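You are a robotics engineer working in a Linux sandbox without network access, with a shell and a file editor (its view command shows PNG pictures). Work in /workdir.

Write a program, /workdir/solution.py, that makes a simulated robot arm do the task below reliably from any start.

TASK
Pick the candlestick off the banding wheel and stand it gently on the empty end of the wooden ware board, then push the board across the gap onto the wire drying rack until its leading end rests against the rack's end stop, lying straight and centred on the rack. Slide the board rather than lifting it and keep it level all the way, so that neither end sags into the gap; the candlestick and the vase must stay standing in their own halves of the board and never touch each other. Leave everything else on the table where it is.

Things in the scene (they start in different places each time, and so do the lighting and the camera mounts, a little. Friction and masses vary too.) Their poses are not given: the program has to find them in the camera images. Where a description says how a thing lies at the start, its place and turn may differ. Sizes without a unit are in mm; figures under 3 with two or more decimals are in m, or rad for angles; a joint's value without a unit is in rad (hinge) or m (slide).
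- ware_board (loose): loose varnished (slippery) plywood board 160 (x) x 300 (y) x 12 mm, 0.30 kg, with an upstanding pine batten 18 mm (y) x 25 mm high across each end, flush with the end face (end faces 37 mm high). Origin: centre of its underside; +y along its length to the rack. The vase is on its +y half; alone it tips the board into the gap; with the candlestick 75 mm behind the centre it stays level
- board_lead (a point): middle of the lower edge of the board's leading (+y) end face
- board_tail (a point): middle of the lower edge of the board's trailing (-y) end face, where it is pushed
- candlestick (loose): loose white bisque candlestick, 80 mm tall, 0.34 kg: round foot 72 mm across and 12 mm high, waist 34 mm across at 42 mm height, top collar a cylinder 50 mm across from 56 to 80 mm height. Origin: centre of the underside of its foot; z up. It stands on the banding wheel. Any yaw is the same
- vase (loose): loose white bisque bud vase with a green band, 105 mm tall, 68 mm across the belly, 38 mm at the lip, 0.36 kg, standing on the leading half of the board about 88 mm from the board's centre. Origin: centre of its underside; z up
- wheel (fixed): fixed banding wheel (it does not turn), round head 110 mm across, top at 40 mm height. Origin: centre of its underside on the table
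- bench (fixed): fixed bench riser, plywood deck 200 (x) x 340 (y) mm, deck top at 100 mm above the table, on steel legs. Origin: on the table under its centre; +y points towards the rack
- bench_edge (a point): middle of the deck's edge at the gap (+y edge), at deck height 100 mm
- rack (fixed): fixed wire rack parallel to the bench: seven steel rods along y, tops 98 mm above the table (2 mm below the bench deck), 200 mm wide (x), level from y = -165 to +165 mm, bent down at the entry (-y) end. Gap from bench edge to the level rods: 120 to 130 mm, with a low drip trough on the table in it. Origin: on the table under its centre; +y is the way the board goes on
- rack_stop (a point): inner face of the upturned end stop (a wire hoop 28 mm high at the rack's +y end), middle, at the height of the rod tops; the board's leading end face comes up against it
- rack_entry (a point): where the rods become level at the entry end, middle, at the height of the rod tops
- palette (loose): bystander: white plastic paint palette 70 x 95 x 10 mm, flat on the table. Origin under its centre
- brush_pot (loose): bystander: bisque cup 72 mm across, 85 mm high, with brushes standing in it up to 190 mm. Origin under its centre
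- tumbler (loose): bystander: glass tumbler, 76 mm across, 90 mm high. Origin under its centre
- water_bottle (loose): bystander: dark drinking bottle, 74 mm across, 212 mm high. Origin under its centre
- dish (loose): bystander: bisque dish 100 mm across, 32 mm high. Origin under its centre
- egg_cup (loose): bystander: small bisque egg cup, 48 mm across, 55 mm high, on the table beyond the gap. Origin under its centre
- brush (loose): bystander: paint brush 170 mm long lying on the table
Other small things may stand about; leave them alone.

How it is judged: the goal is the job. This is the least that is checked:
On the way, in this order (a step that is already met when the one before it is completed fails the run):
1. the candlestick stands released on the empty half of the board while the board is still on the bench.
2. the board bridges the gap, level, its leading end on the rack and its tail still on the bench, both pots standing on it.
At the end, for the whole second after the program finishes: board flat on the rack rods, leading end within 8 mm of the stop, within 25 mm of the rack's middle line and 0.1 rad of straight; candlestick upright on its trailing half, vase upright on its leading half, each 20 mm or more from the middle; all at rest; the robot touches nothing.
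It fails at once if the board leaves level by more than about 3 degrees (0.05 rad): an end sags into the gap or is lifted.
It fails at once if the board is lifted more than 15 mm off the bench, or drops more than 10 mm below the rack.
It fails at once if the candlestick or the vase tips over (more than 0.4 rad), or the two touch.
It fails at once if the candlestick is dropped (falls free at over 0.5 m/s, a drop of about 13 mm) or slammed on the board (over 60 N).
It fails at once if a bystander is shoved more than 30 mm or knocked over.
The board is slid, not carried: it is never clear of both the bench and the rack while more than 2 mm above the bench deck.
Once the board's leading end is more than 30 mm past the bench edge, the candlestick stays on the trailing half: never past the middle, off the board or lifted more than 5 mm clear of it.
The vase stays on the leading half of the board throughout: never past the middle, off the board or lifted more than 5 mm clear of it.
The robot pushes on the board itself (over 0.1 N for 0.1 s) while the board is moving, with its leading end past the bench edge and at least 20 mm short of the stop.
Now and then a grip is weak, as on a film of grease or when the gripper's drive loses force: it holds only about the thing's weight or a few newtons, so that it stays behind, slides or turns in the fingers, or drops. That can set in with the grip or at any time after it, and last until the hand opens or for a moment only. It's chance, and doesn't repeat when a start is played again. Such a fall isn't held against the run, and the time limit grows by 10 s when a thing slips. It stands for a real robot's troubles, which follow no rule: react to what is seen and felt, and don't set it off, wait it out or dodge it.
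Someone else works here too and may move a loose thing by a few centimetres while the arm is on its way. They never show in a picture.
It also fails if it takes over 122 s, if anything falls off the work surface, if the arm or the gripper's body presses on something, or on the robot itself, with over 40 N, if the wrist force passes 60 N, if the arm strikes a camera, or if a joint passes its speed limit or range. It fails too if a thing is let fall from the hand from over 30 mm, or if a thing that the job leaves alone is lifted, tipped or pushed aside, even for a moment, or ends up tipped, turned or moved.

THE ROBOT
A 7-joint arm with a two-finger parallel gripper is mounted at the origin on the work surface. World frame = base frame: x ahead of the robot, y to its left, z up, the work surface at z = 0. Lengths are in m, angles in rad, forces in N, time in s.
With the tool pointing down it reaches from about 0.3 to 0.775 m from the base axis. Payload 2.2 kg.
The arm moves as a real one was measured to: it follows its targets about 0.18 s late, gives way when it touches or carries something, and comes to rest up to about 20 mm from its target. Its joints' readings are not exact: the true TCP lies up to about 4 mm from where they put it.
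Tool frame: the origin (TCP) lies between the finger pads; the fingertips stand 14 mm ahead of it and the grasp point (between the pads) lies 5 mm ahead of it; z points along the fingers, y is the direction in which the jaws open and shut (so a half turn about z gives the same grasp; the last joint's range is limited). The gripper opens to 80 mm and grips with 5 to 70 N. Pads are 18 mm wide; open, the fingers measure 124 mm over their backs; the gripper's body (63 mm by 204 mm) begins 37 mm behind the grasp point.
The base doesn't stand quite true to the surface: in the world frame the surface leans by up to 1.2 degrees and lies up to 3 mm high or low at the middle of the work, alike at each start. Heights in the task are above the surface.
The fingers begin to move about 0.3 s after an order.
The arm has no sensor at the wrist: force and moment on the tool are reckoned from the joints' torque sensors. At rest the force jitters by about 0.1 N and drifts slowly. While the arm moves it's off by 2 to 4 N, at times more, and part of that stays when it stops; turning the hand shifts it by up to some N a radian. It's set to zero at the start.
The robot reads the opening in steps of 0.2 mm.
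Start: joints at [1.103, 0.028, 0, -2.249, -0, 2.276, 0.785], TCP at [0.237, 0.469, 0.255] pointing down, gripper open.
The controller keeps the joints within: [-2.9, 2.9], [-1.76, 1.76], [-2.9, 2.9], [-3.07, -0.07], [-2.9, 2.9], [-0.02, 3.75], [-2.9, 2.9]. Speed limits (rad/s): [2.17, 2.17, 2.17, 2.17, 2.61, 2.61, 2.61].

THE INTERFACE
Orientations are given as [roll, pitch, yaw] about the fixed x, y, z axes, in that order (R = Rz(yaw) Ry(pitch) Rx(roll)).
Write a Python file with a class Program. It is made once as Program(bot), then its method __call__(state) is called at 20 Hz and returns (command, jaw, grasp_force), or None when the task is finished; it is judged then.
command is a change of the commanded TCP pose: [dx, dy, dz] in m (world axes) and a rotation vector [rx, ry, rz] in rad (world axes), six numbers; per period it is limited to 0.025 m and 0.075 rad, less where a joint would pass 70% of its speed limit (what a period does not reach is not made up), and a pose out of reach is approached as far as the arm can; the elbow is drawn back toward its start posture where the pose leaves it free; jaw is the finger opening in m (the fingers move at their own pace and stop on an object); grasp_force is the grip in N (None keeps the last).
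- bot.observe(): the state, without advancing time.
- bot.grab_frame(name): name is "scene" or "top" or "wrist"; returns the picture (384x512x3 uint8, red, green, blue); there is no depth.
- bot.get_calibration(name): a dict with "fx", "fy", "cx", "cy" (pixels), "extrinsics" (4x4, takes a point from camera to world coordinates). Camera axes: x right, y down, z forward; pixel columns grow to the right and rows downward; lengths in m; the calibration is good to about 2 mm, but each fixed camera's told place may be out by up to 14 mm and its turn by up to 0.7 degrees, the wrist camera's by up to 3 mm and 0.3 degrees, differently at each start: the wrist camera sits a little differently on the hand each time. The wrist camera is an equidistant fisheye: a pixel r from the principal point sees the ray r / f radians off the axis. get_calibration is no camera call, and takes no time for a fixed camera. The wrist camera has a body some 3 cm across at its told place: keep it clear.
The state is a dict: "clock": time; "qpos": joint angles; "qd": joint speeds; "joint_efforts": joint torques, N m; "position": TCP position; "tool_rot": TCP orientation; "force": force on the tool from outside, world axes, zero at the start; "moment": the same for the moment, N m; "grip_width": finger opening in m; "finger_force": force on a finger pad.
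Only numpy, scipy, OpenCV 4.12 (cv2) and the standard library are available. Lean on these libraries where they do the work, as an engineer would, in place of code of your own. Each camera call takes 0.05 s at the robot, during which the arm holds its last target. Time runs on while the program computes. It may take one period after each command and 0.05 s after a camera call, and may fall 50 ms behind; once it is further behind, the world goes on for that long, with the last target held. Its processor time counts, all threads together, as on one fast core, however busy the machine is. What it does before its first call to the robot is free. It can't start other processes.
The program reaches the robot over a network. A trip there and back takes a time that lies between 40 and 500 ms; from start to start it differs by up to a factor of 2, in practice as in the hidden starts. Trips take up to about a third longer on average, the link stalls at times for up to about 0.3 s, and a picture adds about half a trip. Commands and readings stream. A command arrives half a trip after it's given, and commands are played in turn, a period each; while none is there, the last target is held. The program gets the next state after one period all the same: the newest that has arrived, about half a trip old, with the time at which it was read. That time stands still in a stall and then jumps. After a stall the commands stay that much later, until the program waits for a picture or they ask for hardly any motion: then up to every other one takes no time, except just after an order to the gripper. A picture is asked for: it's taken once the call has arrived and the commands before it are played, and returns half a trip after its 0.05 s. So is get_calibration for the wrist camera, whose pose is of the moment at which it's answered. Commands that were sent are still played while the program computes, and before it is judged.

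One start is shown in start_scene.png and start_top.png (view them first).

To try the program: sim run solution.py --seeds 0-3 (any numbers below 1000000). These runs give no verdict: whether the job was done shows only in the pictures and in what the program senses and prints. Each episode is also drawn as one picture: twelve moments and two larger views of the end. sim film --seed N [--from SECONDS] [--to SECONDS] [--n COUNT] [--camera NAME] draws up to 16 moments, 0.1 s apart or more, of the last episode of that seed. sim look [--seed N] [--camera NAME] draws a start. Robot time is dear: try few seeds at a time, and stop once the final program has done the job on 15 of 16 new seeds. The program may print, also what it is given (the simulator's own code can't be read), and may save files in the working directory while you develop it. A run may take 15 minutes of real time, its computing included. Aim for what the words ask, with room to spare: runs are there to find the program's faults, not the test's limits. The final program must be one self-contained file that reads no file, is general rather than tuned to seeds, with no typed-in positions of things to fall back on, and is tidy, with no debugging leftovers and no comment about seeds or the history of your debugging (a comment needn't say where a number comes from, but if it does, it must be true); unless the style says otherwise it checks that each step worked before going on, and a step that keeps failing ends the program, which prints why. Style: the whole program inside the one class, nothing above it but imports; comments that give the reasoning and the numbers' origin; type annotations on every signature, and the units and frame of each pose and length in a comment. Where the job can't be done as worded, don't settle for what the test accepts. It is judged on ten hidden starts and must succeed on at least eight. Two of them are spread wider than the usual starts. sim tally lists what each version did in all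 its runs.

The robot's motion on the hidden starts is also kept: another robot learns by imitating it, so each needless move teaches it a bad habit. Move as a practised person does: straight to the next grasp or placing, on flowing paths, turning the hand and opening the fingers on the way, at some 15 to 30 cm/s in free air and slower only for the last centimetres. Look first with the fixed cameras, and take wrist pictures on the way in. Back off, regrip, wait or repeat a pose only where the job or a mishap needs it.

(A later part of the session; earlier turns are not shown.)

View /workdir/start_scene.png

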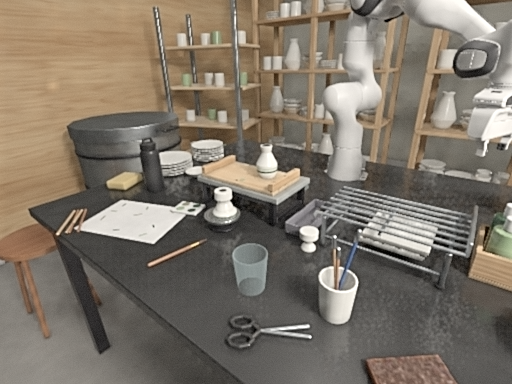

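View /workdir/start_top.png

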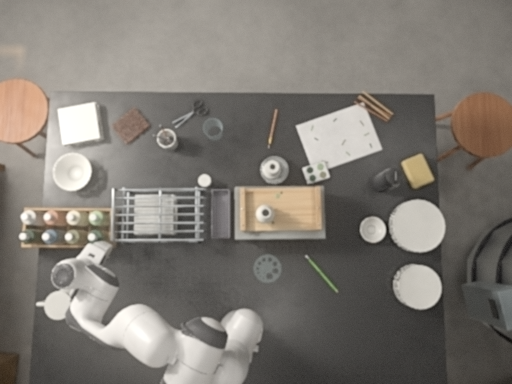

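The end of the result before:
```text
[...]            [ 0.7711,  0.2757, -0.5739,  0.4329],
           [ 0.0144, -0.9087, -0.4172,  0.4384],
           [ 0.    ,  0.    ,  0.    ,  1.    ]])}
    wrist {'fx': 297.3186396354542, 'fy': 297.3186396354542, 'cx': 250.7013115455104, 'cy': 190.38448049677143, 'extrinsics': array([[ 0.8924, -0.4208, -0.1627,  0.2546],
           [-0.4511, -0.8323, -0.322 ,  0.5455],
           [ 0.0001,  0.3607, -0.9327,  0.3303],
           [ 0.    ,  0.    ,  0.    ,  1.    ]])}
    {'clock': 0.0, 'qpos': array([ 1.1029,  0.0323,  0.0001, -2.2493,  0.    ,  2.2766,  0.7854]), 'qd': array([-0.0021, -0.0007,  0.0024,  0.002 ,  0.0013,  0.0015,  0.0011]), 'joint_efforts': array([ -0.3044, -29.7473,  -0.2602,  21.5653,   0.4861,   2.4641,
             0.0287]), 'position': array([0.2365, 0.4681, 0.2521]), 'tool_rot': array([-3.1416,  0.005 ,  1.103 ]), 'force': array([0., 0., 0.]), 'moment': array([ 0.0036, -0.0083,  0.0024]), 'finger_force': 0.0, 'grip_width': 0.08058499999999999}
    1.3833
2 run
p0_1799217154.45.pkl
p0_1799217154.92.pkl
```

```bash
cd /workdir; python3 -c "
import cv2,numpy as np,pickle,glob
o=[]
for f in sorted(glob.glob('data/p0*')):
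    d=pickle.load(open(f,'rb')); o.append(cv2.resize(d['top'][110:260,100:420,::-1],None,fx=5,fy=5,interpolation=cv2.INTER_CUBIC))
cv2.imwrite('pics/a.png',np.vstack(o))
d=pickle.load(open(sorted(glob.glob('data/p0*'))[1],'rb'))
cv2.imwrite('pics/b.png',cv2.resize(d['scene'][110:310,110:490,::-1],None,fx=4,fy=4,interpolation=cv2.INTER_CUBIC))
"
for s in $(seq 12 59); do f=$(sim look --seed $s --camera top | cut -d' ' -f2); mv $f pics/top_$s.png; done; rm pics/look_*
python3 -c "
import cv2,numpy as np
ims=[cv2.imread(f'pics/top_{s}.png')[90:280,100:430] for s in range(12,60)]
cv2.imwrite('pics/m_top.png',np.vstack([np.hstack(ims[i*6:i*6+6]) for i in range(8)]))"
```

View /workdir/pics/a.png

View /workdir/pics/b.png

View /workdir/pics/m_top.png

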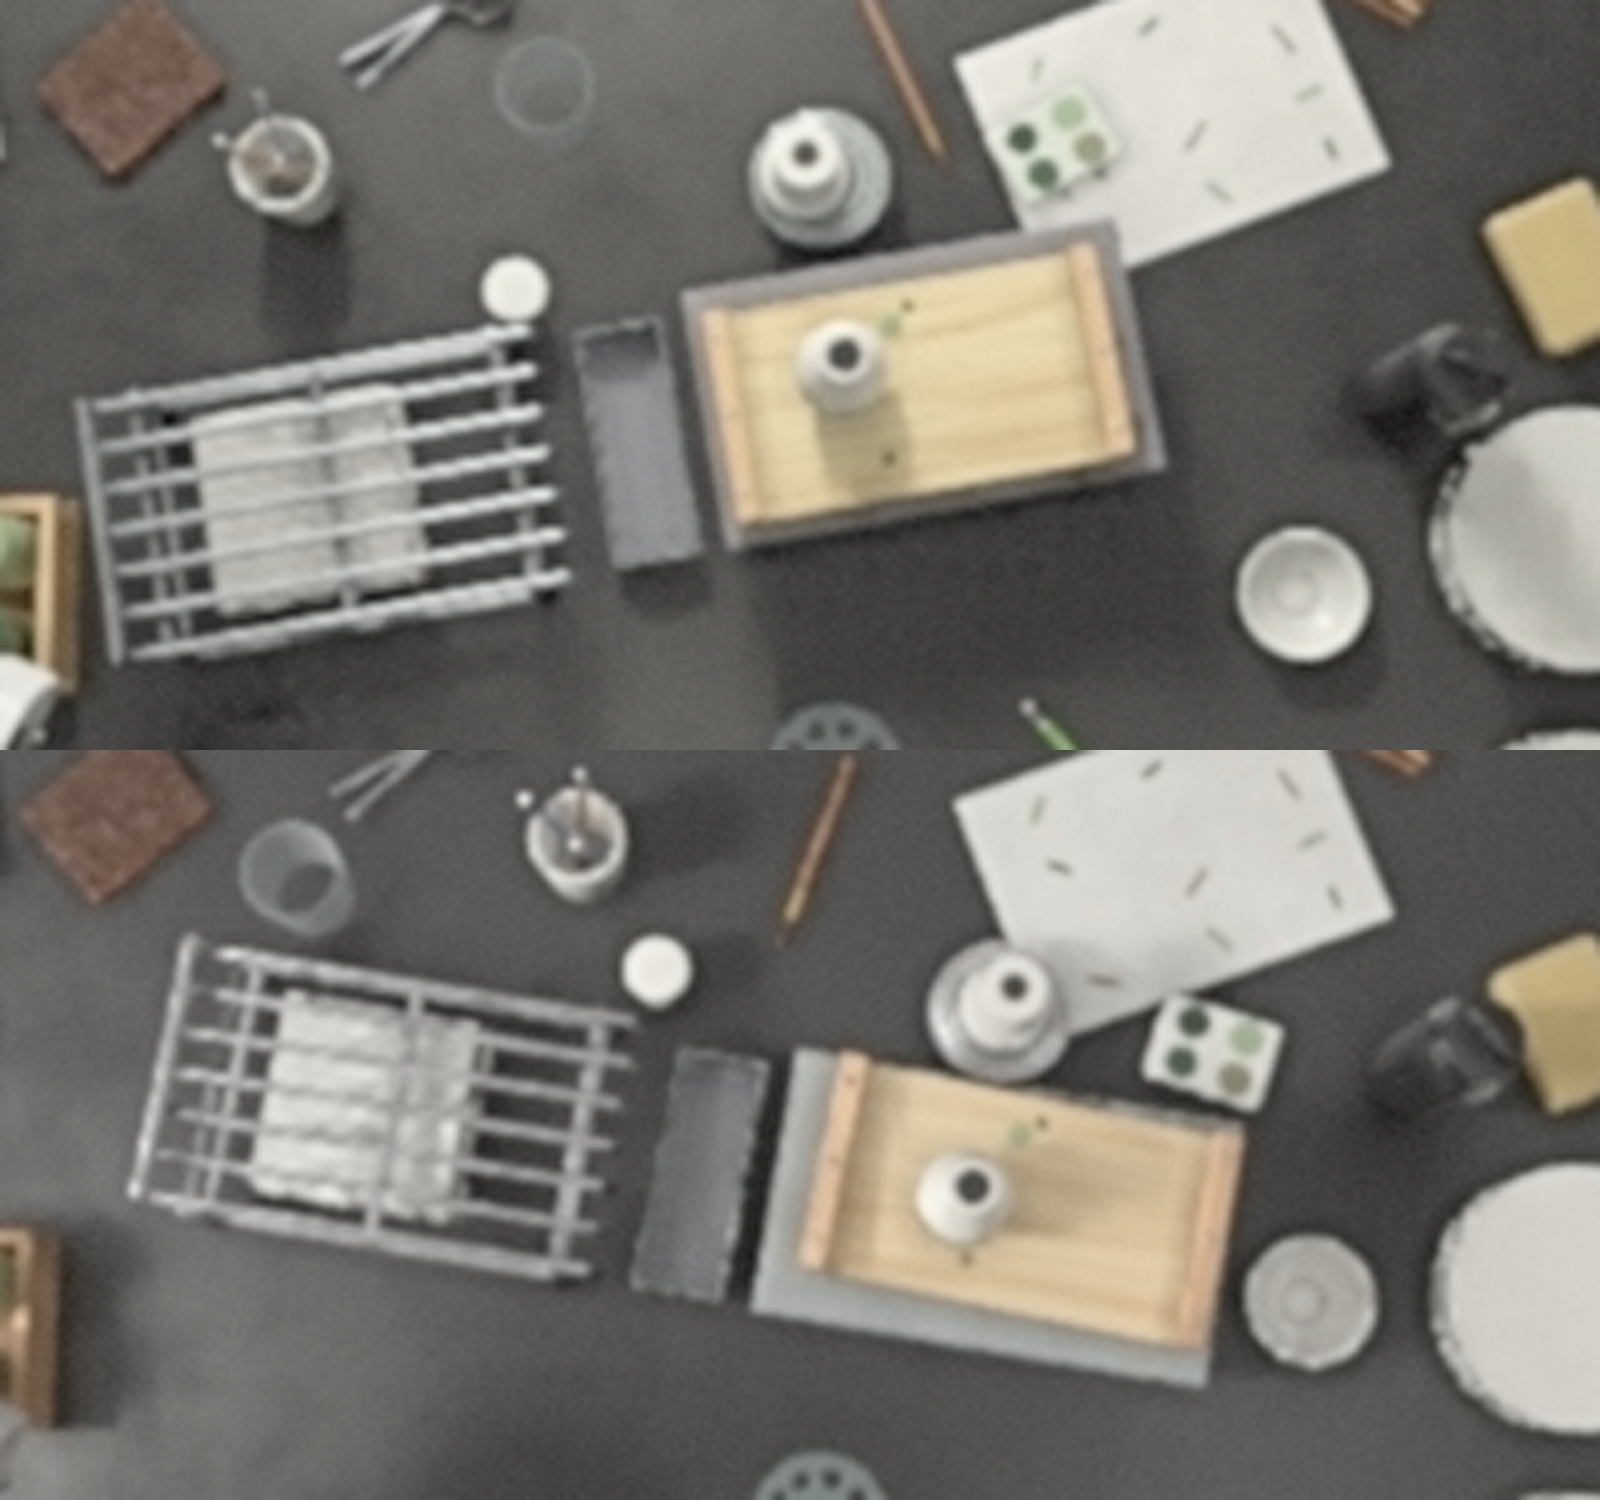

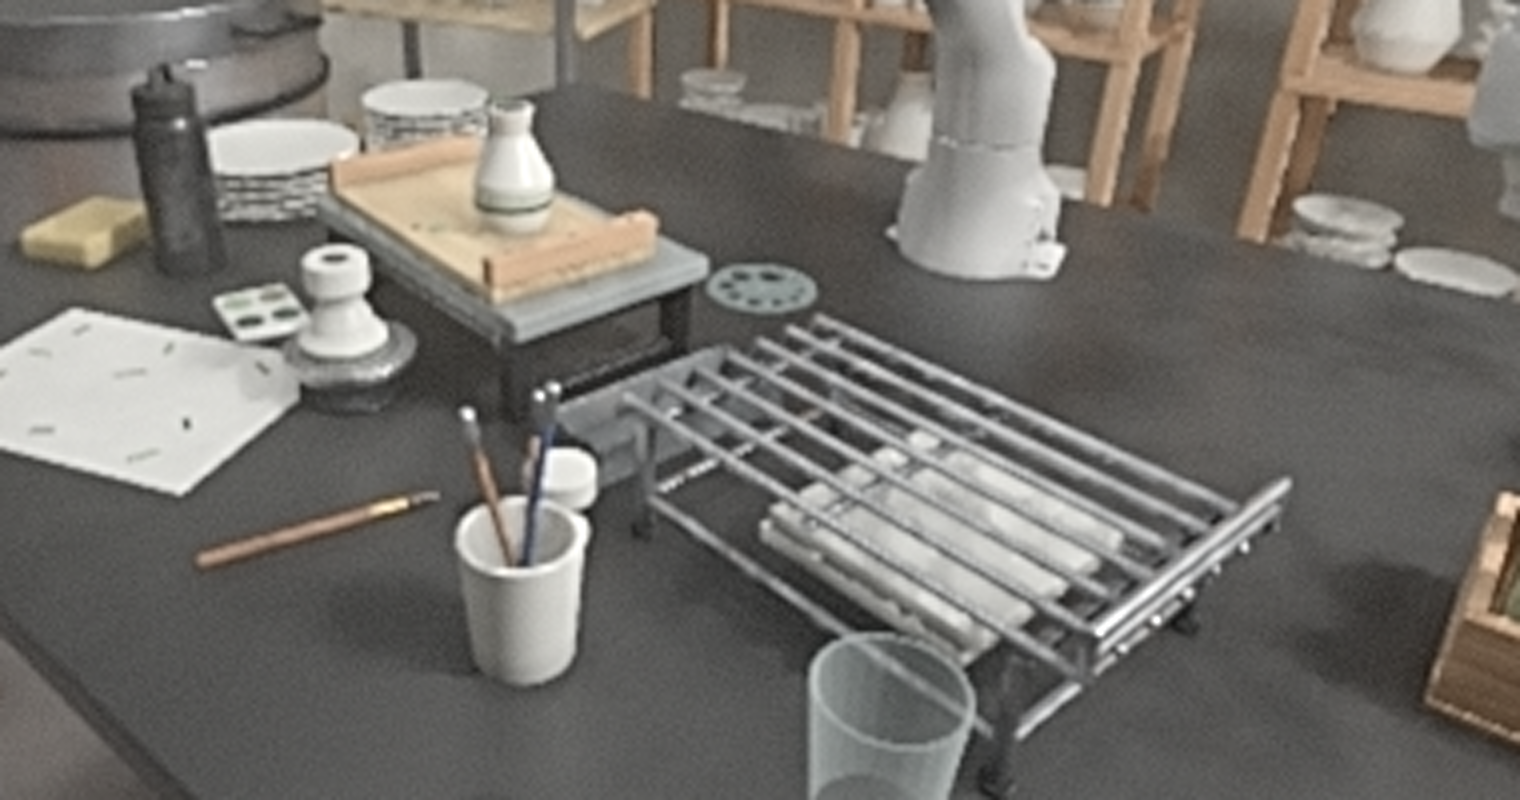

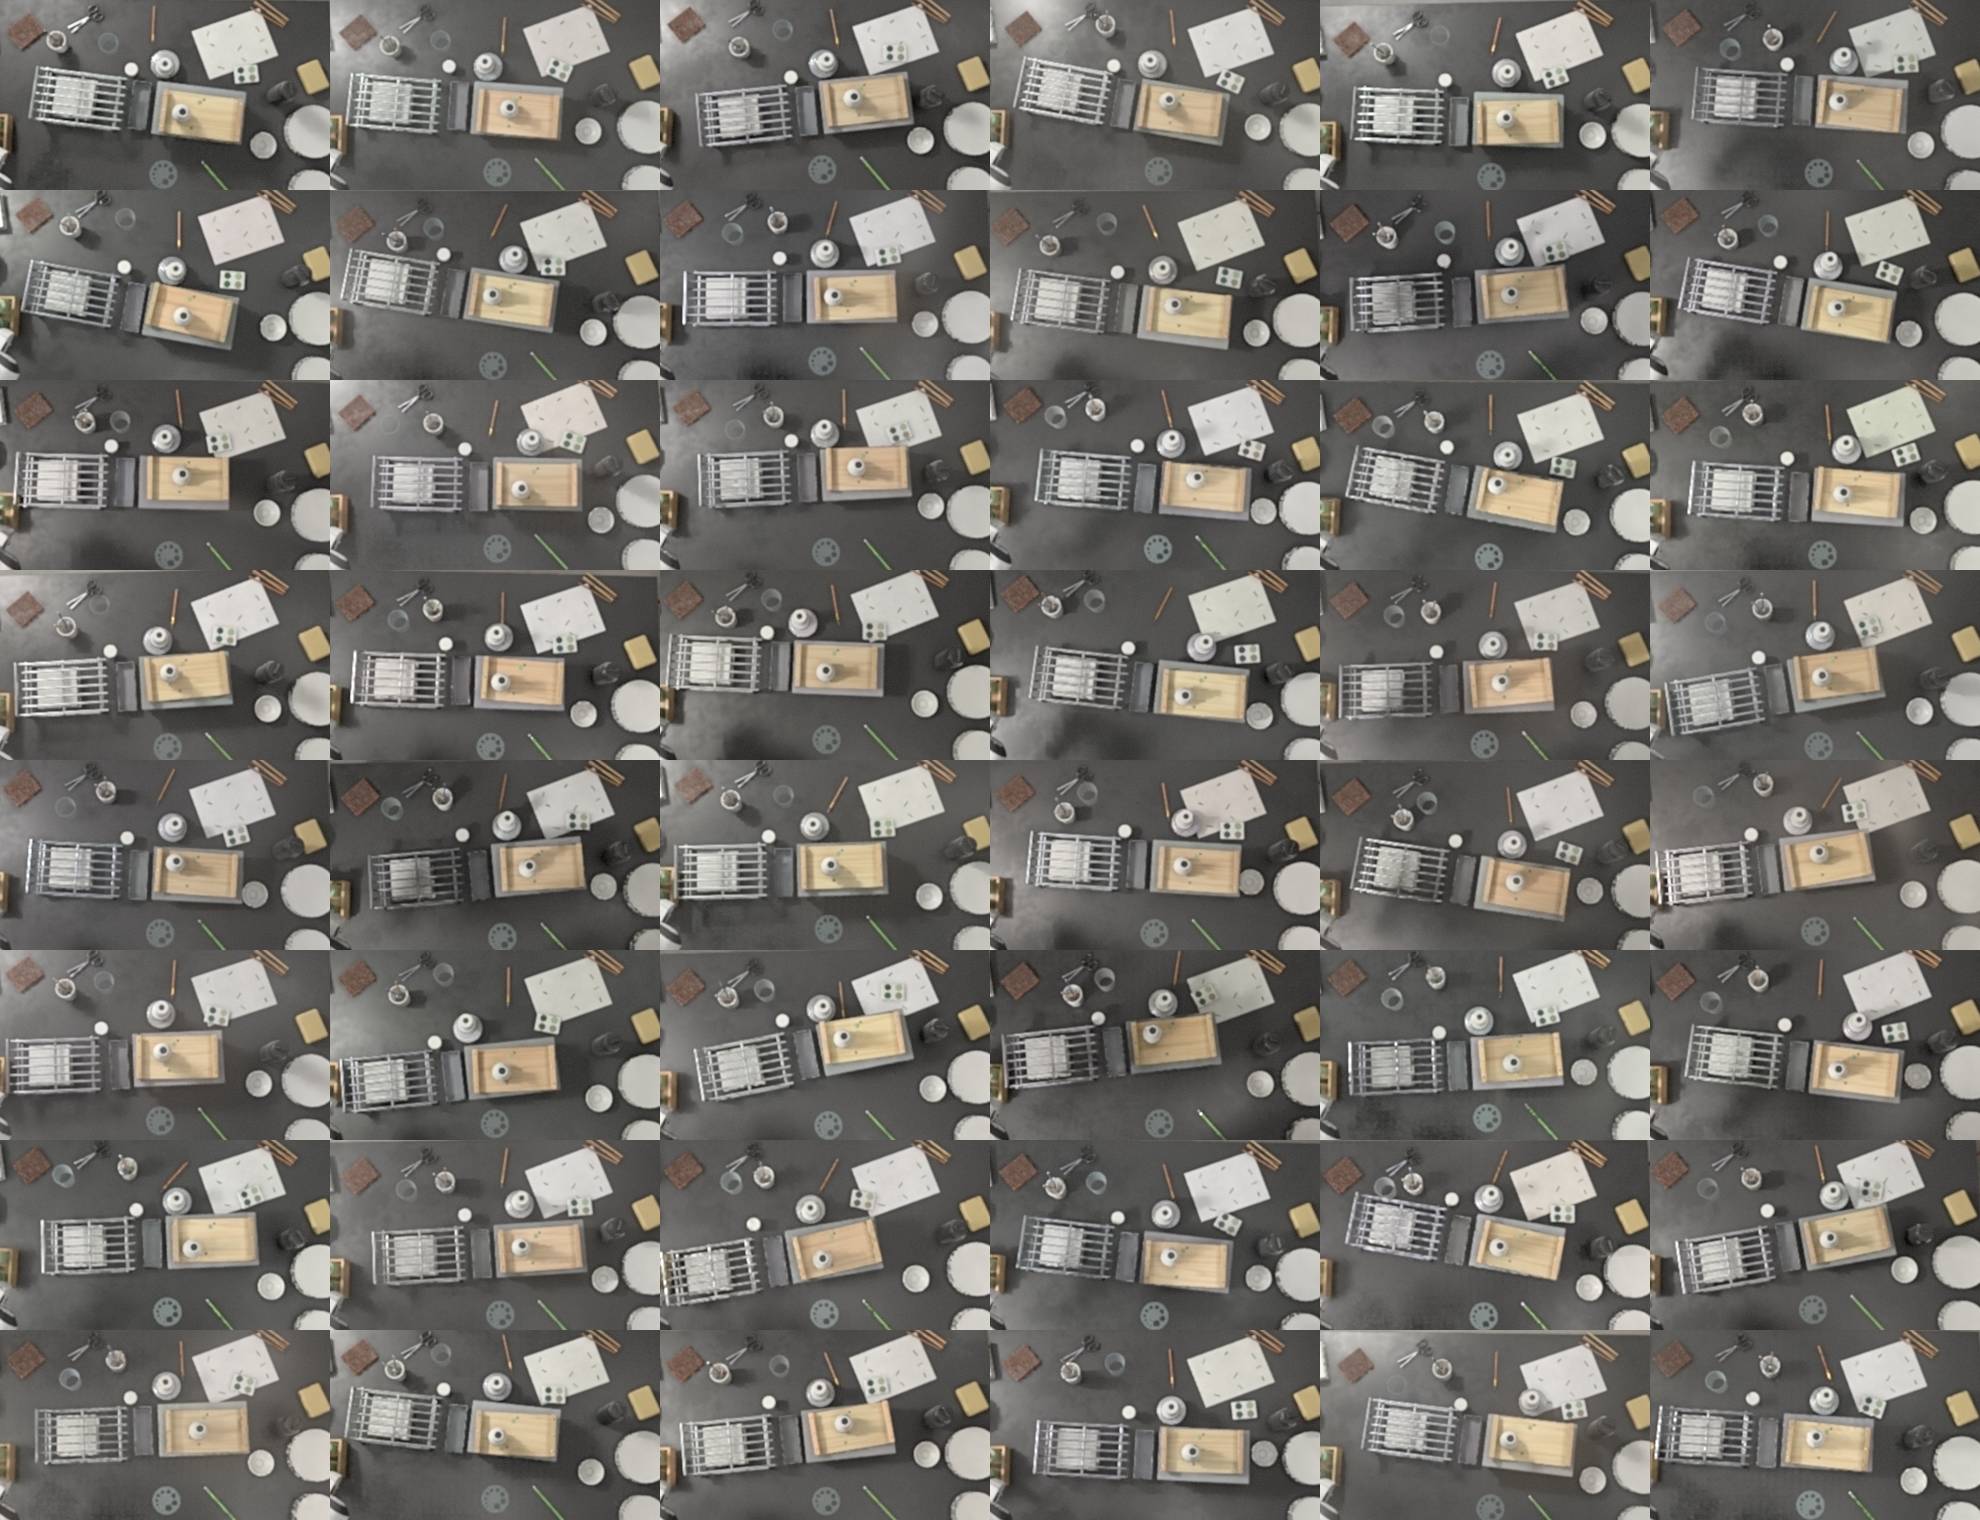

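```bash
cd /workdir; cat > dev/t1.py <<'E'
import cv2,numpy as np,pickle,glob
ds=[pickle.load(open(f,'rb')) for f in sorted(glob.glob('data/p0*'))]
def proj(c,P):
    T=c['extrinsics'];q=(P-T[:3,3])@T[:3,:3]
    return np.stack([c['fx']*q[...,0]/q[...,2]+c['cx'],c['fy']*q[...,1]/q[...,2]+c['cy']],-1)
def back(c,uv,z):
    T=c['extrinsics'];r=np.stack([(uv[...,0]-c['cx'])/c['fx'],(uv[...,1]-c['cy'])/c['fy'],np.ones(uv.shape[:-1])],-1)@T[:3,:3].T
    return T[:3,3]+r*((z-T[2,3])/r[...,2:])
out=[]
for d in ds:
    c=d['top_c'];im=d['top'].astype(np.float32)
    ch=(im[...,0]-im[...,2])/(im.sum(2)/3+20)
    n,l,st,ce=cv2.connectedComponentsWithStats((ch>.15).astype(np.uint8))
    k=l[int(195),325]
    P=back(c,np.argwhere(l==k)[:,::-1].astype(float),.125)
    r=cv2.minAreaRect(P[:,:2].astype(np.float32)*1000);print(r)
    a=np.radians(r[2]);a=(a+np.pi/4)%(np.pi/2)-np.pi/4
    ex=np.array([np.cos(a),np.sin(a),0]);ey=np.array([-np.sin(a),np.cos(a),0])
    Y,X=np.meshgrid(np.arange(-.4,.75,.00075),np.arange(-.15,.27,.00075))
    G=np.array([r[0][0]/1000,r[0][1]/1000,.096])+X[...,None]*ex+Y[...,None]*ey
    uv=proj(c,G).astype(np.float32)
    o=cv2.remap(d['top'],uv[...,0],uv[...,1],cv2.INTER_CUBIC)
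    out.append(o[...,::-1])
cv2.imwrite('pics/a.png',np.vstack(out))
E
python3 dev/t1.py
```

View /workdir/pics/a.png

```text
((509.9687194824219, -154.0892791748047), (175.42117309570312, 313.0547790527344), 9.029486656188965)
((476.44964599609375, -259.823486328125), (319.20172119140625, 172.891845703125), 76.2734603881836)
```

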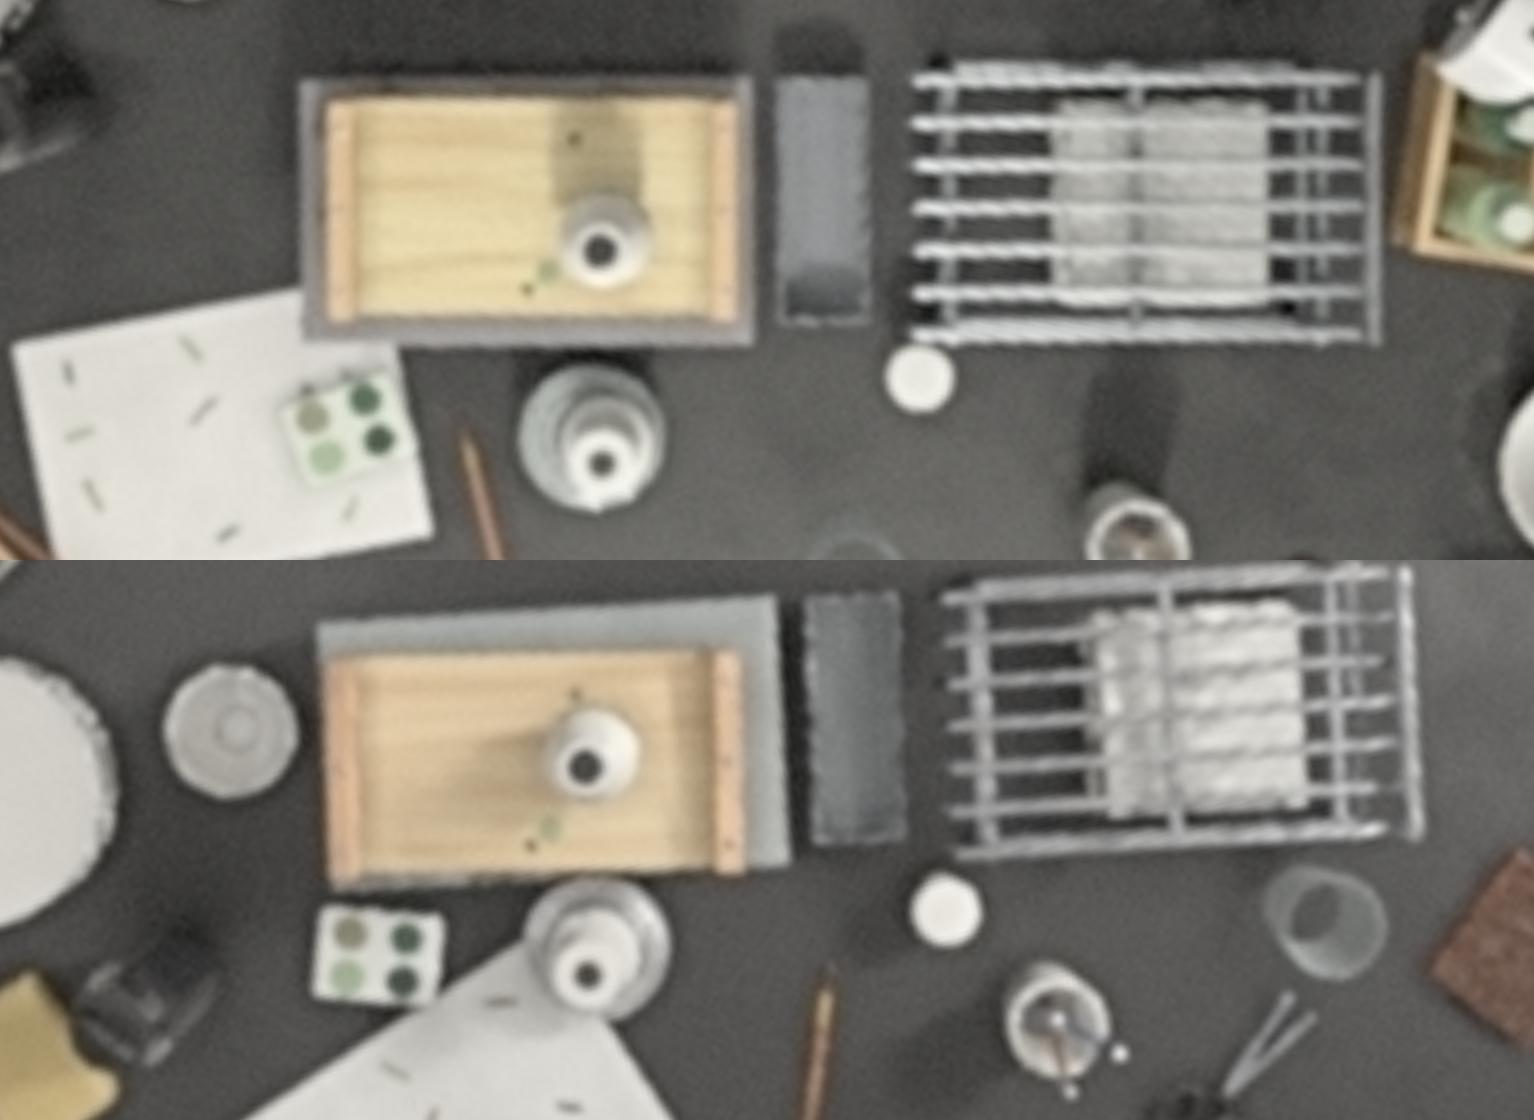

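```bash
cd /workdir; cat > dev/t2.py <<'E'
import cv2,numpy as np,pickle,glob
exec(open('dev/t1.py').read().split('out=[]')[0])
c=ds[0]['top_c']
out=[]
for s in range(60):
    im8=cv2.imread(f'pics/top_{s}.png')[...,::-1].copy();im=im8.astype(np.float32)
    ch=(im[...,0]-im[...,2])/(im.sum(2)/3+20)
    m=cv2.morphologyEx((ch>.2).astype(np.uint8),cv2.MORPH_OPEN,np.ones((5,5)))
    n,l,st,ce=cv2.connectedComponentsWithStats(m)
    best=None
    for k in range(1,n):
        if st[k,4]<1000: continue
        P=back(c,np.argwhere(l==k)[:,::-1].astype(float),.125)
        r=cv2.minAreaRect(P[:,:2].astype(np.float32)*1000)
        e=abs(min(r[1])-165)+abs(max(r[1])-305)
        if best is None or e<best[0]: best=(e,r)
    r=best[1]
    a=np.radians(r[2]);a=(a+np.pi/4)%(np.pi/2)-np.pi/4
    print(s,round(best[0]),np.round(r[0]),round(a,2))
    ex=np.array([np.cos(a),np.sin(a),0]);ey=np.array([-np.sin(a),np.cos(a),0])
    Y,X=np.meshgrid(np.arange(-.38,-.12,.0014),np.arange(-.15,.25,.0014))
    o0=np.array([r[0][0]/1000,r[0][1]/1000,.19])
    G=o0+X[...,None]*ex+Y[...,None]*ey
    uv=proj(c,G).astype(np.float32)
    o=cv2.remap(im8,uv[...,0],uv[...,1],cv2.INTER_CUBIC)
    o=np.clip(o*2.,0,255).astype(np.uint8)
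    for y in(-.15,-.2,-.25): o[::4,int((y+.38)/.0014)]=(255,0,0)
    for x in(-.102,.102): o[int((x+.15)/.0014),::4]=(255,0,0)
    cv2.putText(o,str(s),(2,14),0,.5,(0,255,0))
    out.append(o[...,::-1])
cv2.imwrite('pics/a.png',np.vstack([np.hstack(out[i*10:i*10+10]) for i in range(6)]))
E
python3 dev/t2.py | column -c 200
```

View /workdir/pics/a.png

```text
bash: column: command not found
Exception ignored on flushing sys.stdout:
BrokenPipeError: [Errno 32] Broken pipe
```

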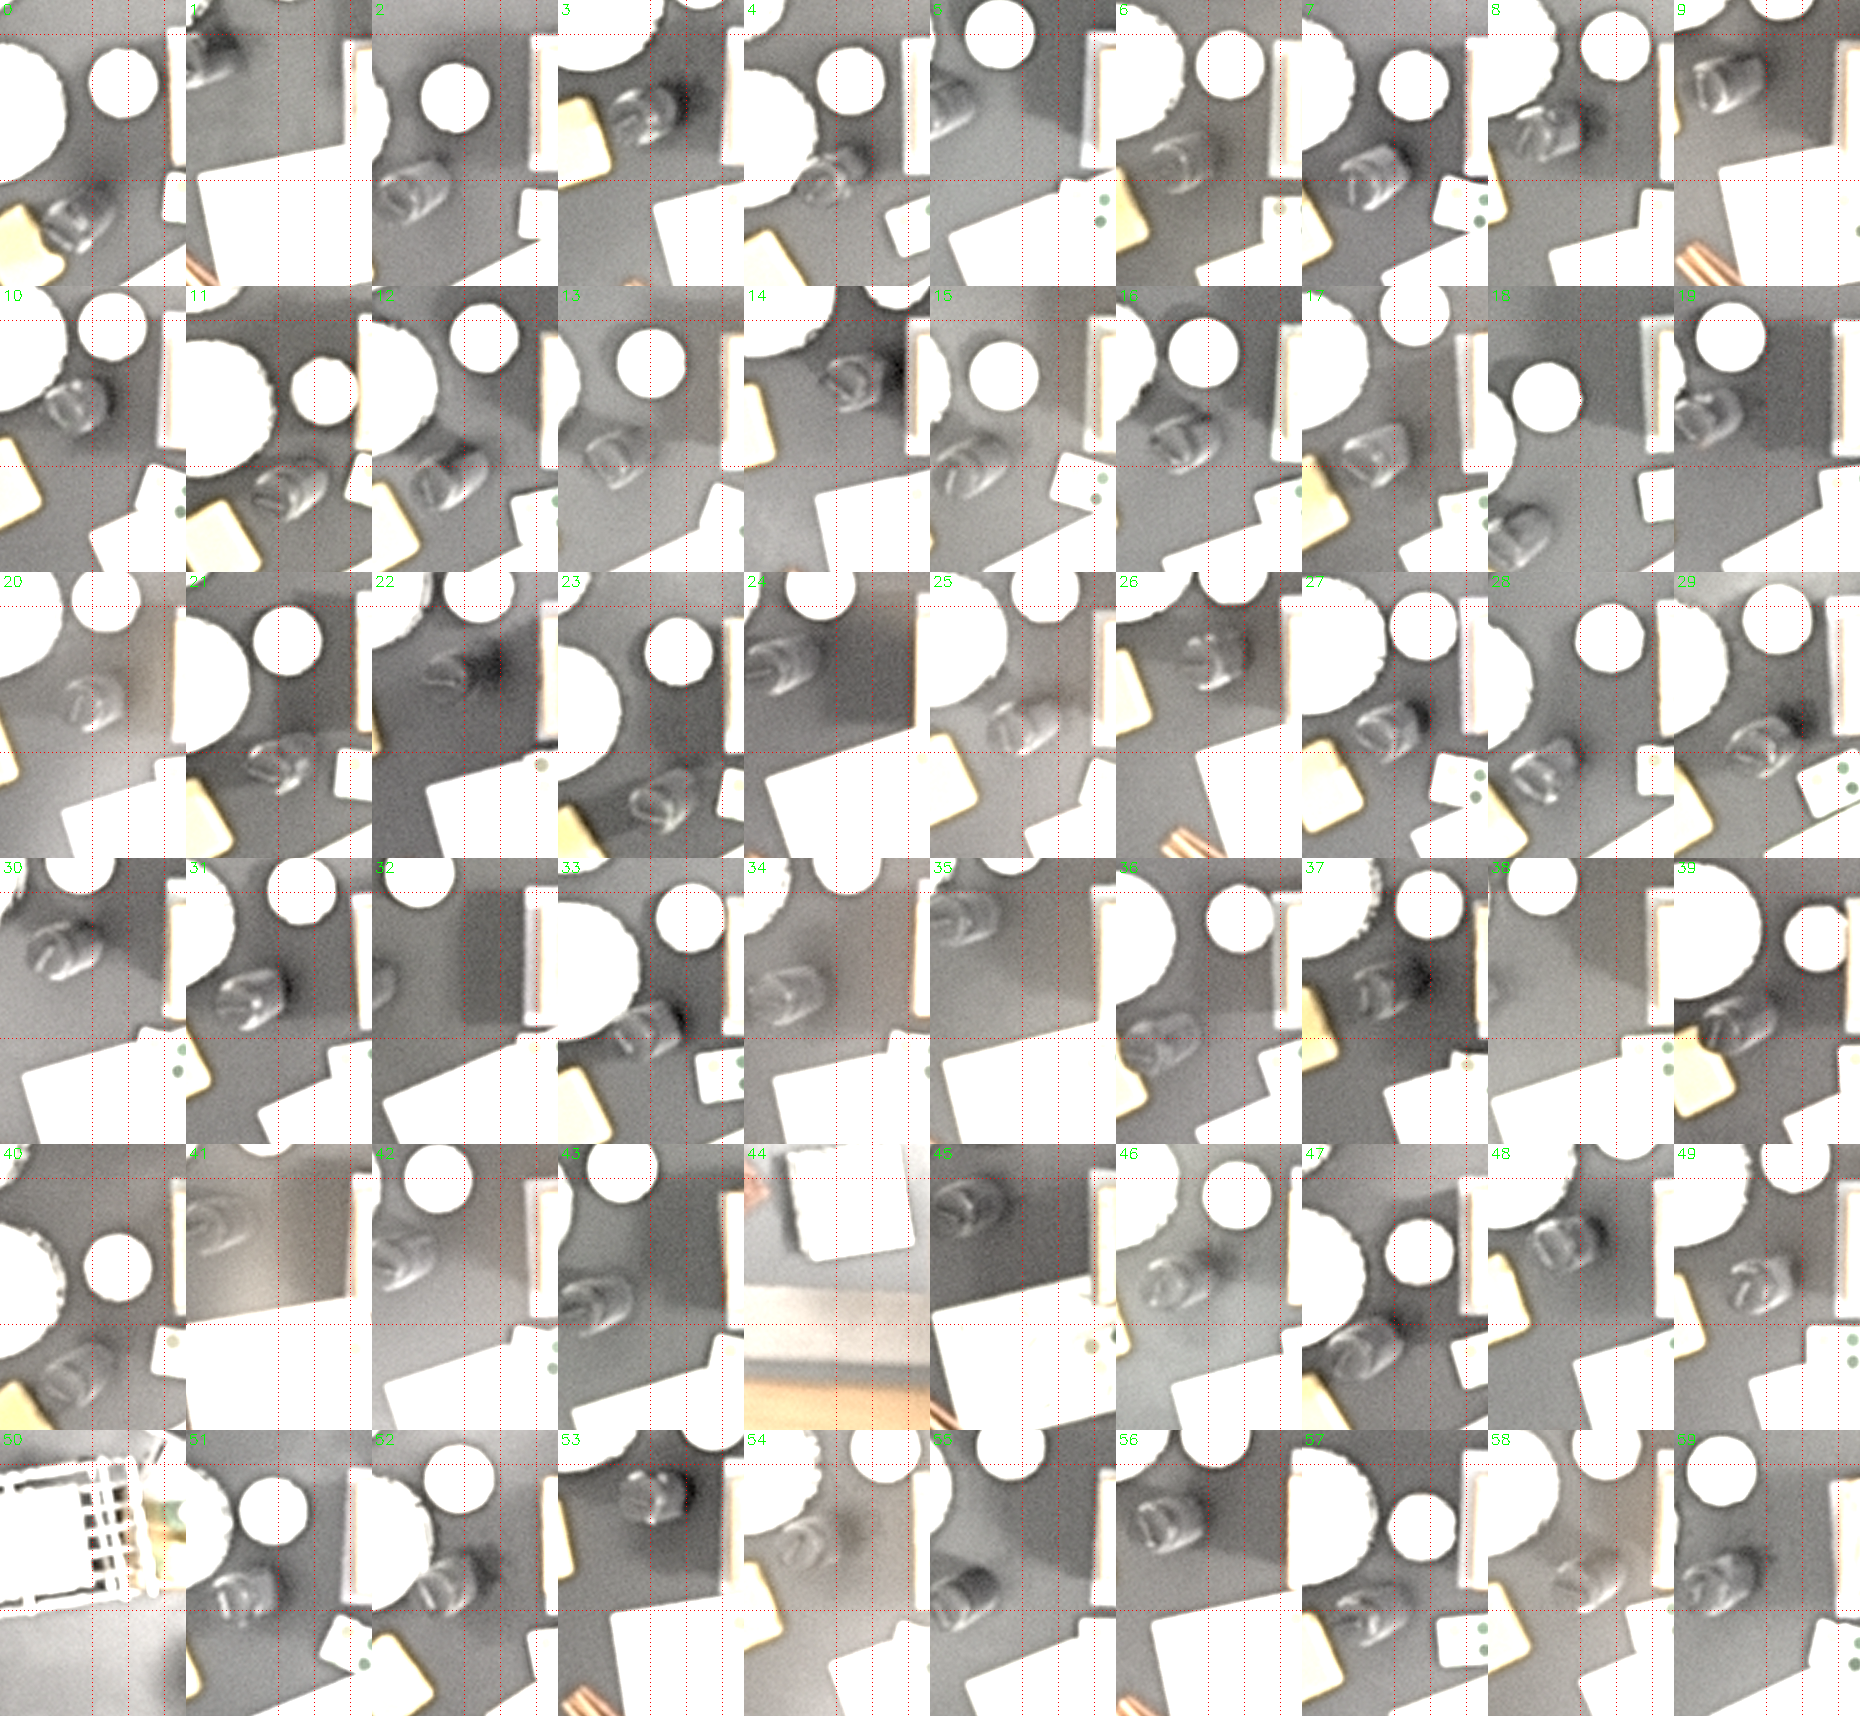

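```bash
cd /workdir; cat > dev/vis.py <<'E'
import cv2
import numpy as np
from scipy.optimize import least_squares
from scipy.spatial.transform import Rotation

class Vis:
    DECK=.100; BOARD_TOP=.112; BATTEN_TOP=.137; HALF_W=.080; HALF_L=.150; BATTEN=.018
    def _ground(self, xy):
        return np.zeros(np.shape(xy)[:-1])

    def _place(self, pose, x, y, h):
        x, y, h = np.broadcast_arrays(x, y, h)
        c, s = np.cos(pose[2]), np.sin(pose[2])
        xy = np.stack([pose[0] + c * x - s * y, pose[1] + s * x + c * y], -1)
        return np.concatenate([xy, (h + self._ground(xy))[..., None]], -1)

    @staticmethod
    def _local(pose, point):
        c, s = np.cos(pose[2]), np.sin(pose[2])
        dx, dy = point[0] - pose[0], point[1] - pose[1]
        return np.array([c * dx + s * dy, c * dy - s * dx])

    @staticmethod
    def _project(view, points):
        pose = view["extrinsics"]
        q = (points - pose[:3, 3]) @ pose[:3, :3]
        if view["fisheye"]:
            r = np.maximum(np.hypot(q[..., 0], q[..., 1]), 1e-9)
            scale = np.arctan2(r, q[..., 2]) / r
        else:
            scale = 1.0 / q[..., 2]
        return q[..., :2] * scale[..., None] * [view["fx"], view["fy"]] + [view["cx"], view["cy"]]

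    def _sample(self, view, layer, points):
        uv = self._project(view, points).astype(np.float32)
        return cv2.remap(view[layer], uv, None, cv2.INTER_LINEAR, borderMode=cv2.BORDER_REPLICATE)

    @staticmethod
    def _view(image, calibration, fisheye):
        rgb = image.astype(np.float32)
        grey = rgb.mean(axis=2)
        warm = rgb[..., 0] - rgb[..., 2]
        return dict(calibration, fisheye=fisheye, grey=grey, warm=warm,
                    wood=warm / (grey + 20), green=rgb[...,1]-(rgb[...,0]+rgb[...,2])/2)

    def _search_board(self, view):
        step = 0.005
        y, x = np.meshgrid(np.arange(-0.75, 0.75, step), np.arange(0.1, 0.95, step))
        wood = np.clip(self._sample(view, "wood", self._place(np.zeros(3), x, y, 0.12)), 0.1, 0.3)
        ky, kx = np.meshgrid(np.arange(-42, 43) * step, np.arange(-42, 43) * step)
        best = (-1.0, None)
        for yaw in np.arange(-0.6, 0.61, 0.06):
            u, v = np.abs(self._local((0, 0, yaw), (kx, ky)))
            margin = np.maximum(u - self.HALF_W, v - self.HALF_L)
            inside, around = margin < 0, (margin > 0.005) & (margin < 0.025)
            score = cv2.filter2D(wood, -1, inside / inside.sum() - around / around.sum()) / 0.2
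            i = np.unravel_index(score.argmax(), score.shape)
            if score[i] > best[0]:
                best = (score[i], np.array([x[i], y[i], yaw]))
        return best

    def _outline(self, view, pose):
        """points in board frame, outward normal"""
        eye = self._local(pose, view["extrinsics"][:3, 3])
        rows = []
        for s in (-1, 1):
            h = self.DECK if s * eye[0] > self.HALF_W else self.BOARD_TOP
            rows += [(s * self.HALF_W, y, h, s, 0) for y in np.linspace(-0.115, 0.115, 47)]
            h = self.DECK if s * eye[1] > self.HALF_L else self.BATTEN_TOP
            rows += [(x, s * self.HALF_L, h, 0, s) for x in np.linspace(-0.072, 0.072, 37)]
        return np.array(rows)

    def _fit_board(self, view, pose, reaches, free_height=False):
        p = np.append(pose, 0.0)
        for reach in reaches:
            x, y, h, nx, ny = self._outline(view, p).T
            t = np.linspace(-reach, reach, 41)
            pts = self._place(p, x[:, None] + nx[:, None] * t, y[:, None] + ny[:, None] * t, h[:, None] + p[3])
            warm = self._sample(view, "warm", pts)
            ...
E
cat > dev/t3.py <<'E'
import sys;sys.path.insert(0,'dev')
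from vis import *
import pickle,glob,time
c=pickle.load(open(sorted(glob.glob('data/p0*'))[0],'rb'))['top_c']
V=Vis();out=[]
def spot(V,view,pose,xs,ys,h,rin,r0,r1,step):
    y,x=np.meshgrid(np.arange(*ys,step),np.arange(*xs,step))
    P=V._place(pose,x,y,h)
    g=V._sample(view,'grey',P)
    n=int(r1/step)+1
    ky,kx=np.meshgrid(np.arange(-n,n+1)*step,np.arange(-n,n+1)*step);r=np.hypot(kx,ky)
    ring=cv2.erode(g,((r>r0)&(r<r1)).astype(np.uint8))
    core=cv2.dilate(g,(r<rin).astype(np.uint8))
    return P,(ring-core)/(ring+30),x,y
for s in range(60):
    im8=cv2.imread(f'pics/top_{s}.png')[...,::-1].copy()
    t0=time.time();view=V._view(im8,c,False);sc,b=V._search_board(view);t1=time.time()
    P,S,x,y=spot(V,view,b,(-.33,.33),(-.3,.3),.12,.005,.014,.021,.0015)
    S[(abs(x)<.09)&(abs(y)<.15)]=0
    i=np.unravel_index(S.argmax(),S.shape);s1=S[i];S[np.hypot(x-x[i],y-y[i])<.02]=0
    j=np.unravel_index(S.argmax(),S.shape)
    print(s,'%.2f'%sc,b.round(3),'cand %.2f'%s1,np.round([x[i],y[i]],3),'r %.3f'%np.hypot(*P[i][:2]),'2nd %.2f'%S[j],np.round([x[j],y[j]],3),'%.2f %.2f'%(t1-t0,time.time()-t1))
E
python3 dev/t3.py
```

```text
0 0.72 [ 0.46  -0.235 -0.24 ] cand 0.46 [0.158 0.045] r 0.664 2nd 0.24 [-0.292  0.089] 0.06 0.02
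1 0.74 [ 0.51  -0.155  0.18 ] cand 0.42 [0.194 0.05 ] r 0.695 2nd 0.34 [ 0.174 -0.115] 0.06 0.02
2 0.82 [ 0.43  -0.145 -0.18 ] cand 0.46 [0.165 0.083] r 0.614 2nd 0.44 [ 0.182 -0.118] 0.06 0.02
3 0.79 [ 0.51 -0.29  0.06] cand 0.46 [0.189 0.141] r 0.704 2nd 0.41 [ 0.173 -0.112] 0.05 0.01
4 0.79 [ 0.39  -0.245 -0.18 ] cand 0.45 [0.186 0.146] r 0.614 2nd 0.12 [ 0.182 -0.123] 0.05 0.01
5 0.74 [ 0.5  -0.14 -0.06] cand 0.47 [0.195 0.035] r 0.707 2nd 0.40 [ 0.177 -0.145] 0.05 0.01
6 0.81 [ 0.425 -0.225 -0.   ] cand 0.43 [ 0.206 -0.004] r 0.671 2nd 0.33 [ 0.183 -0.13 ] 0.05 0.01
7 0.80 [ 0.445 -0.23  -0.12 ] cand 0.47 [0.176 0.033] r 0.660 2nd 0.31 [ 0.171 -0.147] 0.05 0.01
8 0.83 [ 0.425 -0.21   0.06 ] cand 0.46 [0.188 0.033] r 0.632 2nd 0.45 [ 0.183 -0.121] 0.05 0.01
9 0.77 [ 0.525 -0.195  0.12 ] cand 0.46 [0.191 0.128] r 0.700 2nd 0.38 [ 0.194 -0.126] 0.05 0.01
10 0.76 [ 0.495 -0.22  -0.12 ] cand 0.45 [0.182 0.119] r 0.700 2nd 0.42 [ 0.183 -0.139] 0.05 0.01
11 0.79 [ 0.41 -0.27 -0.12] cand 0.46 [0.182 0.03 ] r 0.649 2nd 0.13 [ 0.128 -0.102] 0.05 0.01
12 0.76 [ 0.44 -0.22 -0.18] cand 0.43 [0.174 0.168] r 0.647 2nd 0.40 [ 0.195 -0.12 ] 0.05 0.01
13 0.75 [ 0.445 -0.17  -0.12 ] cand 0.43 [0.191 0.146] r 0.653 2nd 0.34 [ 0.21  -0.124] 0.05 0.01
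14 0.68 [ 0.495 -0.24   0.12 ] cand 0.45 [0.18  0.126] r 0.665 2nd 0.41 [ 0.188 -0.118] 0.05 0.01
15 0.73 [ 0.46 -0.18 -0.18] cand 0.41 [0.173 0.144] r 0.659 2nd 0.18 [ 0.321 -0.3  ] 0.05 0.01
16 0.73 [ 0.415 -0.205 -0.   ] cand 0.44 [0.195 0.033] r 0.634 2nd 0.40 [ 0.18  -0.121] 0.05 0.01
17 0.74 [ 0.475 -0.25  -0.18 ] cand 0.46 [0.188 0.087] r 0.703 2nd 0.36 [ 0.203 -0.127] 0.05 0.01
18 0.83 [ 0.415 -0.175 -0.24 ] cand 0.46 [0.152 0.087] r 0.596 2nd 0.25 [ 0.167 -0.109] 0.05 0.01
19 0.72 [ 0.465 -0.145 -0.18 ] cand 0.47 [0.174 0.014] r 0.659 2nd 0.38 [ 0.164 -0.112] 0.05 0.01
20 0.75 [ 0.47 -0.2   0.06] cand 0.44 [0.198 0.099] r 0.668 2nd 0.39 [ 0.167 -0.112] 0.05 0.02
21 0.70 [ 0.415 -0.21  -0.12 ] cand 0.47 [0.161 0.116] r 0.599 2nd 0.20 [ 0.135 -0.117] 0.05 0.01
22 0.80 [ 0.49 -0.23  0.06] cand 0.48 [0.18  0.032] r 0.694 2nd 0.39 [ 0.158 -0.109] 0.05 0.01
23 0.82 [ 0.41  -0.215 -0.18 ] cand 0.45 [0.195 0.107] r 0.638 2nd 0.18 [ 0.168 -0.099] 0.05 0.02
24 0.77 [ 0.505 -0.175 -0.06 ] cand 0.50 [0.159 0.099] r 0.675 2nd 0.44 [ 0.155 -0.087] 0.05 0.01
25 0.70 [ 0.48 -0.24 -0.06] cand 0.40 [0.18  0.023] r 0.699 2nd 0.30 [ 0.194 -0.118] 0.05 0.01
26 0.79 [ 0.545 -0.245 -0.   ] cand 0.45 [0.164 0.159] r 0.714 2nd 0.34 [ 0.143 -0.1  ] 0.05 0.02
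27 0.71 [ 0.475 -0.27  -0.12 ] cand 0.46 [0.173 0.14 ] r 0.680 2nd 0.33 [ 0.179 -0.148] 0.05 0.01
28 0.81 [ 0.44  -0.215 -0.24 ] cand 0.46 [0.143 0.08 ] r 0.621 2nd 0.23 [-0.274  0.056] 0.06 0.01
29 0.77 [ 0.455 -0.245 -0.12 ] cand 0.46 [0.182 0.062] r 0.675 2nd 0.22 [-0.273  0.102] 0.05 0.02
30 0.78 [ 0.475 -0.165  0.06 ] cand 0.44 [0.168 0.092] r 0.640 2nd 0.39 [ 0.167 -0.141] 0.05 0.02
31 0.83 [ 0.46 -0.19 -0.12] cand 0.45 [0.174 0.12 ] r 0.654 2nd 0.43 [ 0.168 -0.12 ] 0.05 0.01
32 0.78 [ 0.515 -0.13  -0.06 ] cand 0.50 [0.188 0.152] r 0.711 2nd 0.42 [ 0.159 -0.117] 0.05 0.01
33 0.69 [ 0.41  -0.265 -0.12 ] cand 0.47 [0.197 0.009] r 0.668 2nd 0.24 [ 0.177 -0.127] 0.05 0.01
34 0.76 [ 0.455 -0.185  0.12 ] cand 0.41 [0.156 0.051] r 0.615 2nd 0.32 [ 0.156 -0.132] 0.05 0.01
35 0.78 [ 0.49  -0.165  0.06 ] cand 0.43 [0.17  0.039] r 0.667 2nd 0.33 [ 0.177 -0.112] 0.05 0.01
36 0.76 [ 0.45 -0.2  -0.12] cand 0.45 [0.182 0.098] r 0.654 2nd 0.36 [ 0.167 -0.114] 0.05 0.01
37 0.77 [ 0.47  -0.265  0.06 ] cand 0.48 [0.201 0.119] r 0.677 2nd 0.42 [ 0.186 -0.129] 0.05 0.01
38 0.74 [ 0.475 -0.145  0.06 ] cand 0.45 [0.171 0.095] r 0.641 2nd 0.35 [ 0.152 -0.15 ] 0.05 0.01
39 0.80 [ 0.46 -0.25 -0.06] cand 0.49 [0.204 0.057] r 0.698 2nd 0.44 [ 0.173 -0.099] 0.05 0.01
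40 0.84 [ 0.395 -0.24  -0.18 ] cand 0.46 [0.162 0.077] r 0.600 2nd 0.08 [ 0.146 -0.114] 0.05 0.02
41 0.82 [ 0.5   -0.135  0.18 ] cand 0.39 [0.195 0.074] r 0.679 2nd 0.21 [ 0.149 -0.115] 0.05 0.01
42 0.74 [ 0.475 -0.13  -0.   ] cand 0.42 [0.191 0.056] r 0.670 2nd 0.34 [ 0.176 -0.138] 0.05 0.01
43 0.81 [ 0.43  -0.155  0.06 ] cand 0.44 [0.198 0.168] r 0.618 2nd 0.41 [ 0.185 -0.126] 0.05 0.01
44 0.77 [ 0.545 -0.225  0.12 ] cand 0.47 [0.144 0.129] r 0.677 2nd 0.42 [ 0.18  -0.127] 0.05 0.02
45 0.81 [ 0.54  -0.155  0.06 ] cand 0.47 [0.162 0.021] r 0.711 2nd 0.35 [ 0.137 -0.121] 0.05 0.01
46 0.81 [ 0.47 -0.22  0.06] cand 0.43 [0.168 0.144] r 0.633 2nd 0.42 [ 0.167 -0.087] 0.05 0.01
47 0.78 [ 0.425 -0.235 -0.12 ] cand 0.48 [0.191 0.005] r 0.665 2nd 0.10 [ 0.164 -0.112] 0.05 0.01
48 0.68 [ 0.5  -0.27 -0.  ] cand 0.46 [0.162 0.14 ] r 0.675 2nd 0.39 [ 0.171 -0.118] 0.05 0.01
49 0.78 [ 0.465 -0.255  0.06 ] cand 0.45 [0.2   0.056] r 0.687 2nd 0.36 [ 0.167 -0.142] 0.05 0.01
50 0.81 [ 0.465 -0.13   0.24 ] cand 0.46 [0.182 0.059] r 0.628 2nd 0.20 [ 0.182 -0.133] 0.05 0.01
51 0.74 [ 0.41  -0.195 -0.06 ] cand 0.44 [0.191 0.083] r 0.618 2nd 0.21 [-0.223  0.102] 0.05 0.01
52 0.77 [ 0.46 -0.22 -0.24] cand 0.48 [0.189 0.158] r 0.690 2nd 0.43 [ 0.185 -0.099] 0.05 0.01
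53 0.76 [ 0.52 -0.21  0.18] cand 0.47 [0.179 0.021] r 0.710 2nd 0.42 [ 0.146 -0.096] 0.05 0.01
54 0.67 [ 0.495 -0.24  -0.   ] cand 0.42 [0.192 0.15 ] r 0.693 2nd 0.29 [ 0.2   -0.132] 0.05 0.02
55 0.77 [ 0.485 -0.16  -0.06 ] cand 0.45 [0.195 0.078] r 0.691 2nd 0.42 [ 0.174 -0.12 ] 0.05 0.01
56 0.76 [ 0.51  -0.185  0.18 ] cand 0.46 [0.174 0.09 ] r 0.668 2nd 0.41 [ 0.155 -0.103] 0.05 0.01
57 0.72 [ 0.42 -0.26 -0.06] cand 0.44 [0.164 0.123] r 0.609 2nd 0.22 [ 0.174 -0.132] 0.05 0.01
58 0.66 [ 0.46 -0.26 -0.12] cand 0.38 [0.164 0.015] r 0.678 2nd 0.32 [ 0.143 -0.124] 0.05 0.02
59 0.72 [ 0.44 -0.13 -0.12] cand 0.46 [0.194 0.024] r 0.648 2nd 0.39 [ 0.189 -0.138] 0.05 0.01
```

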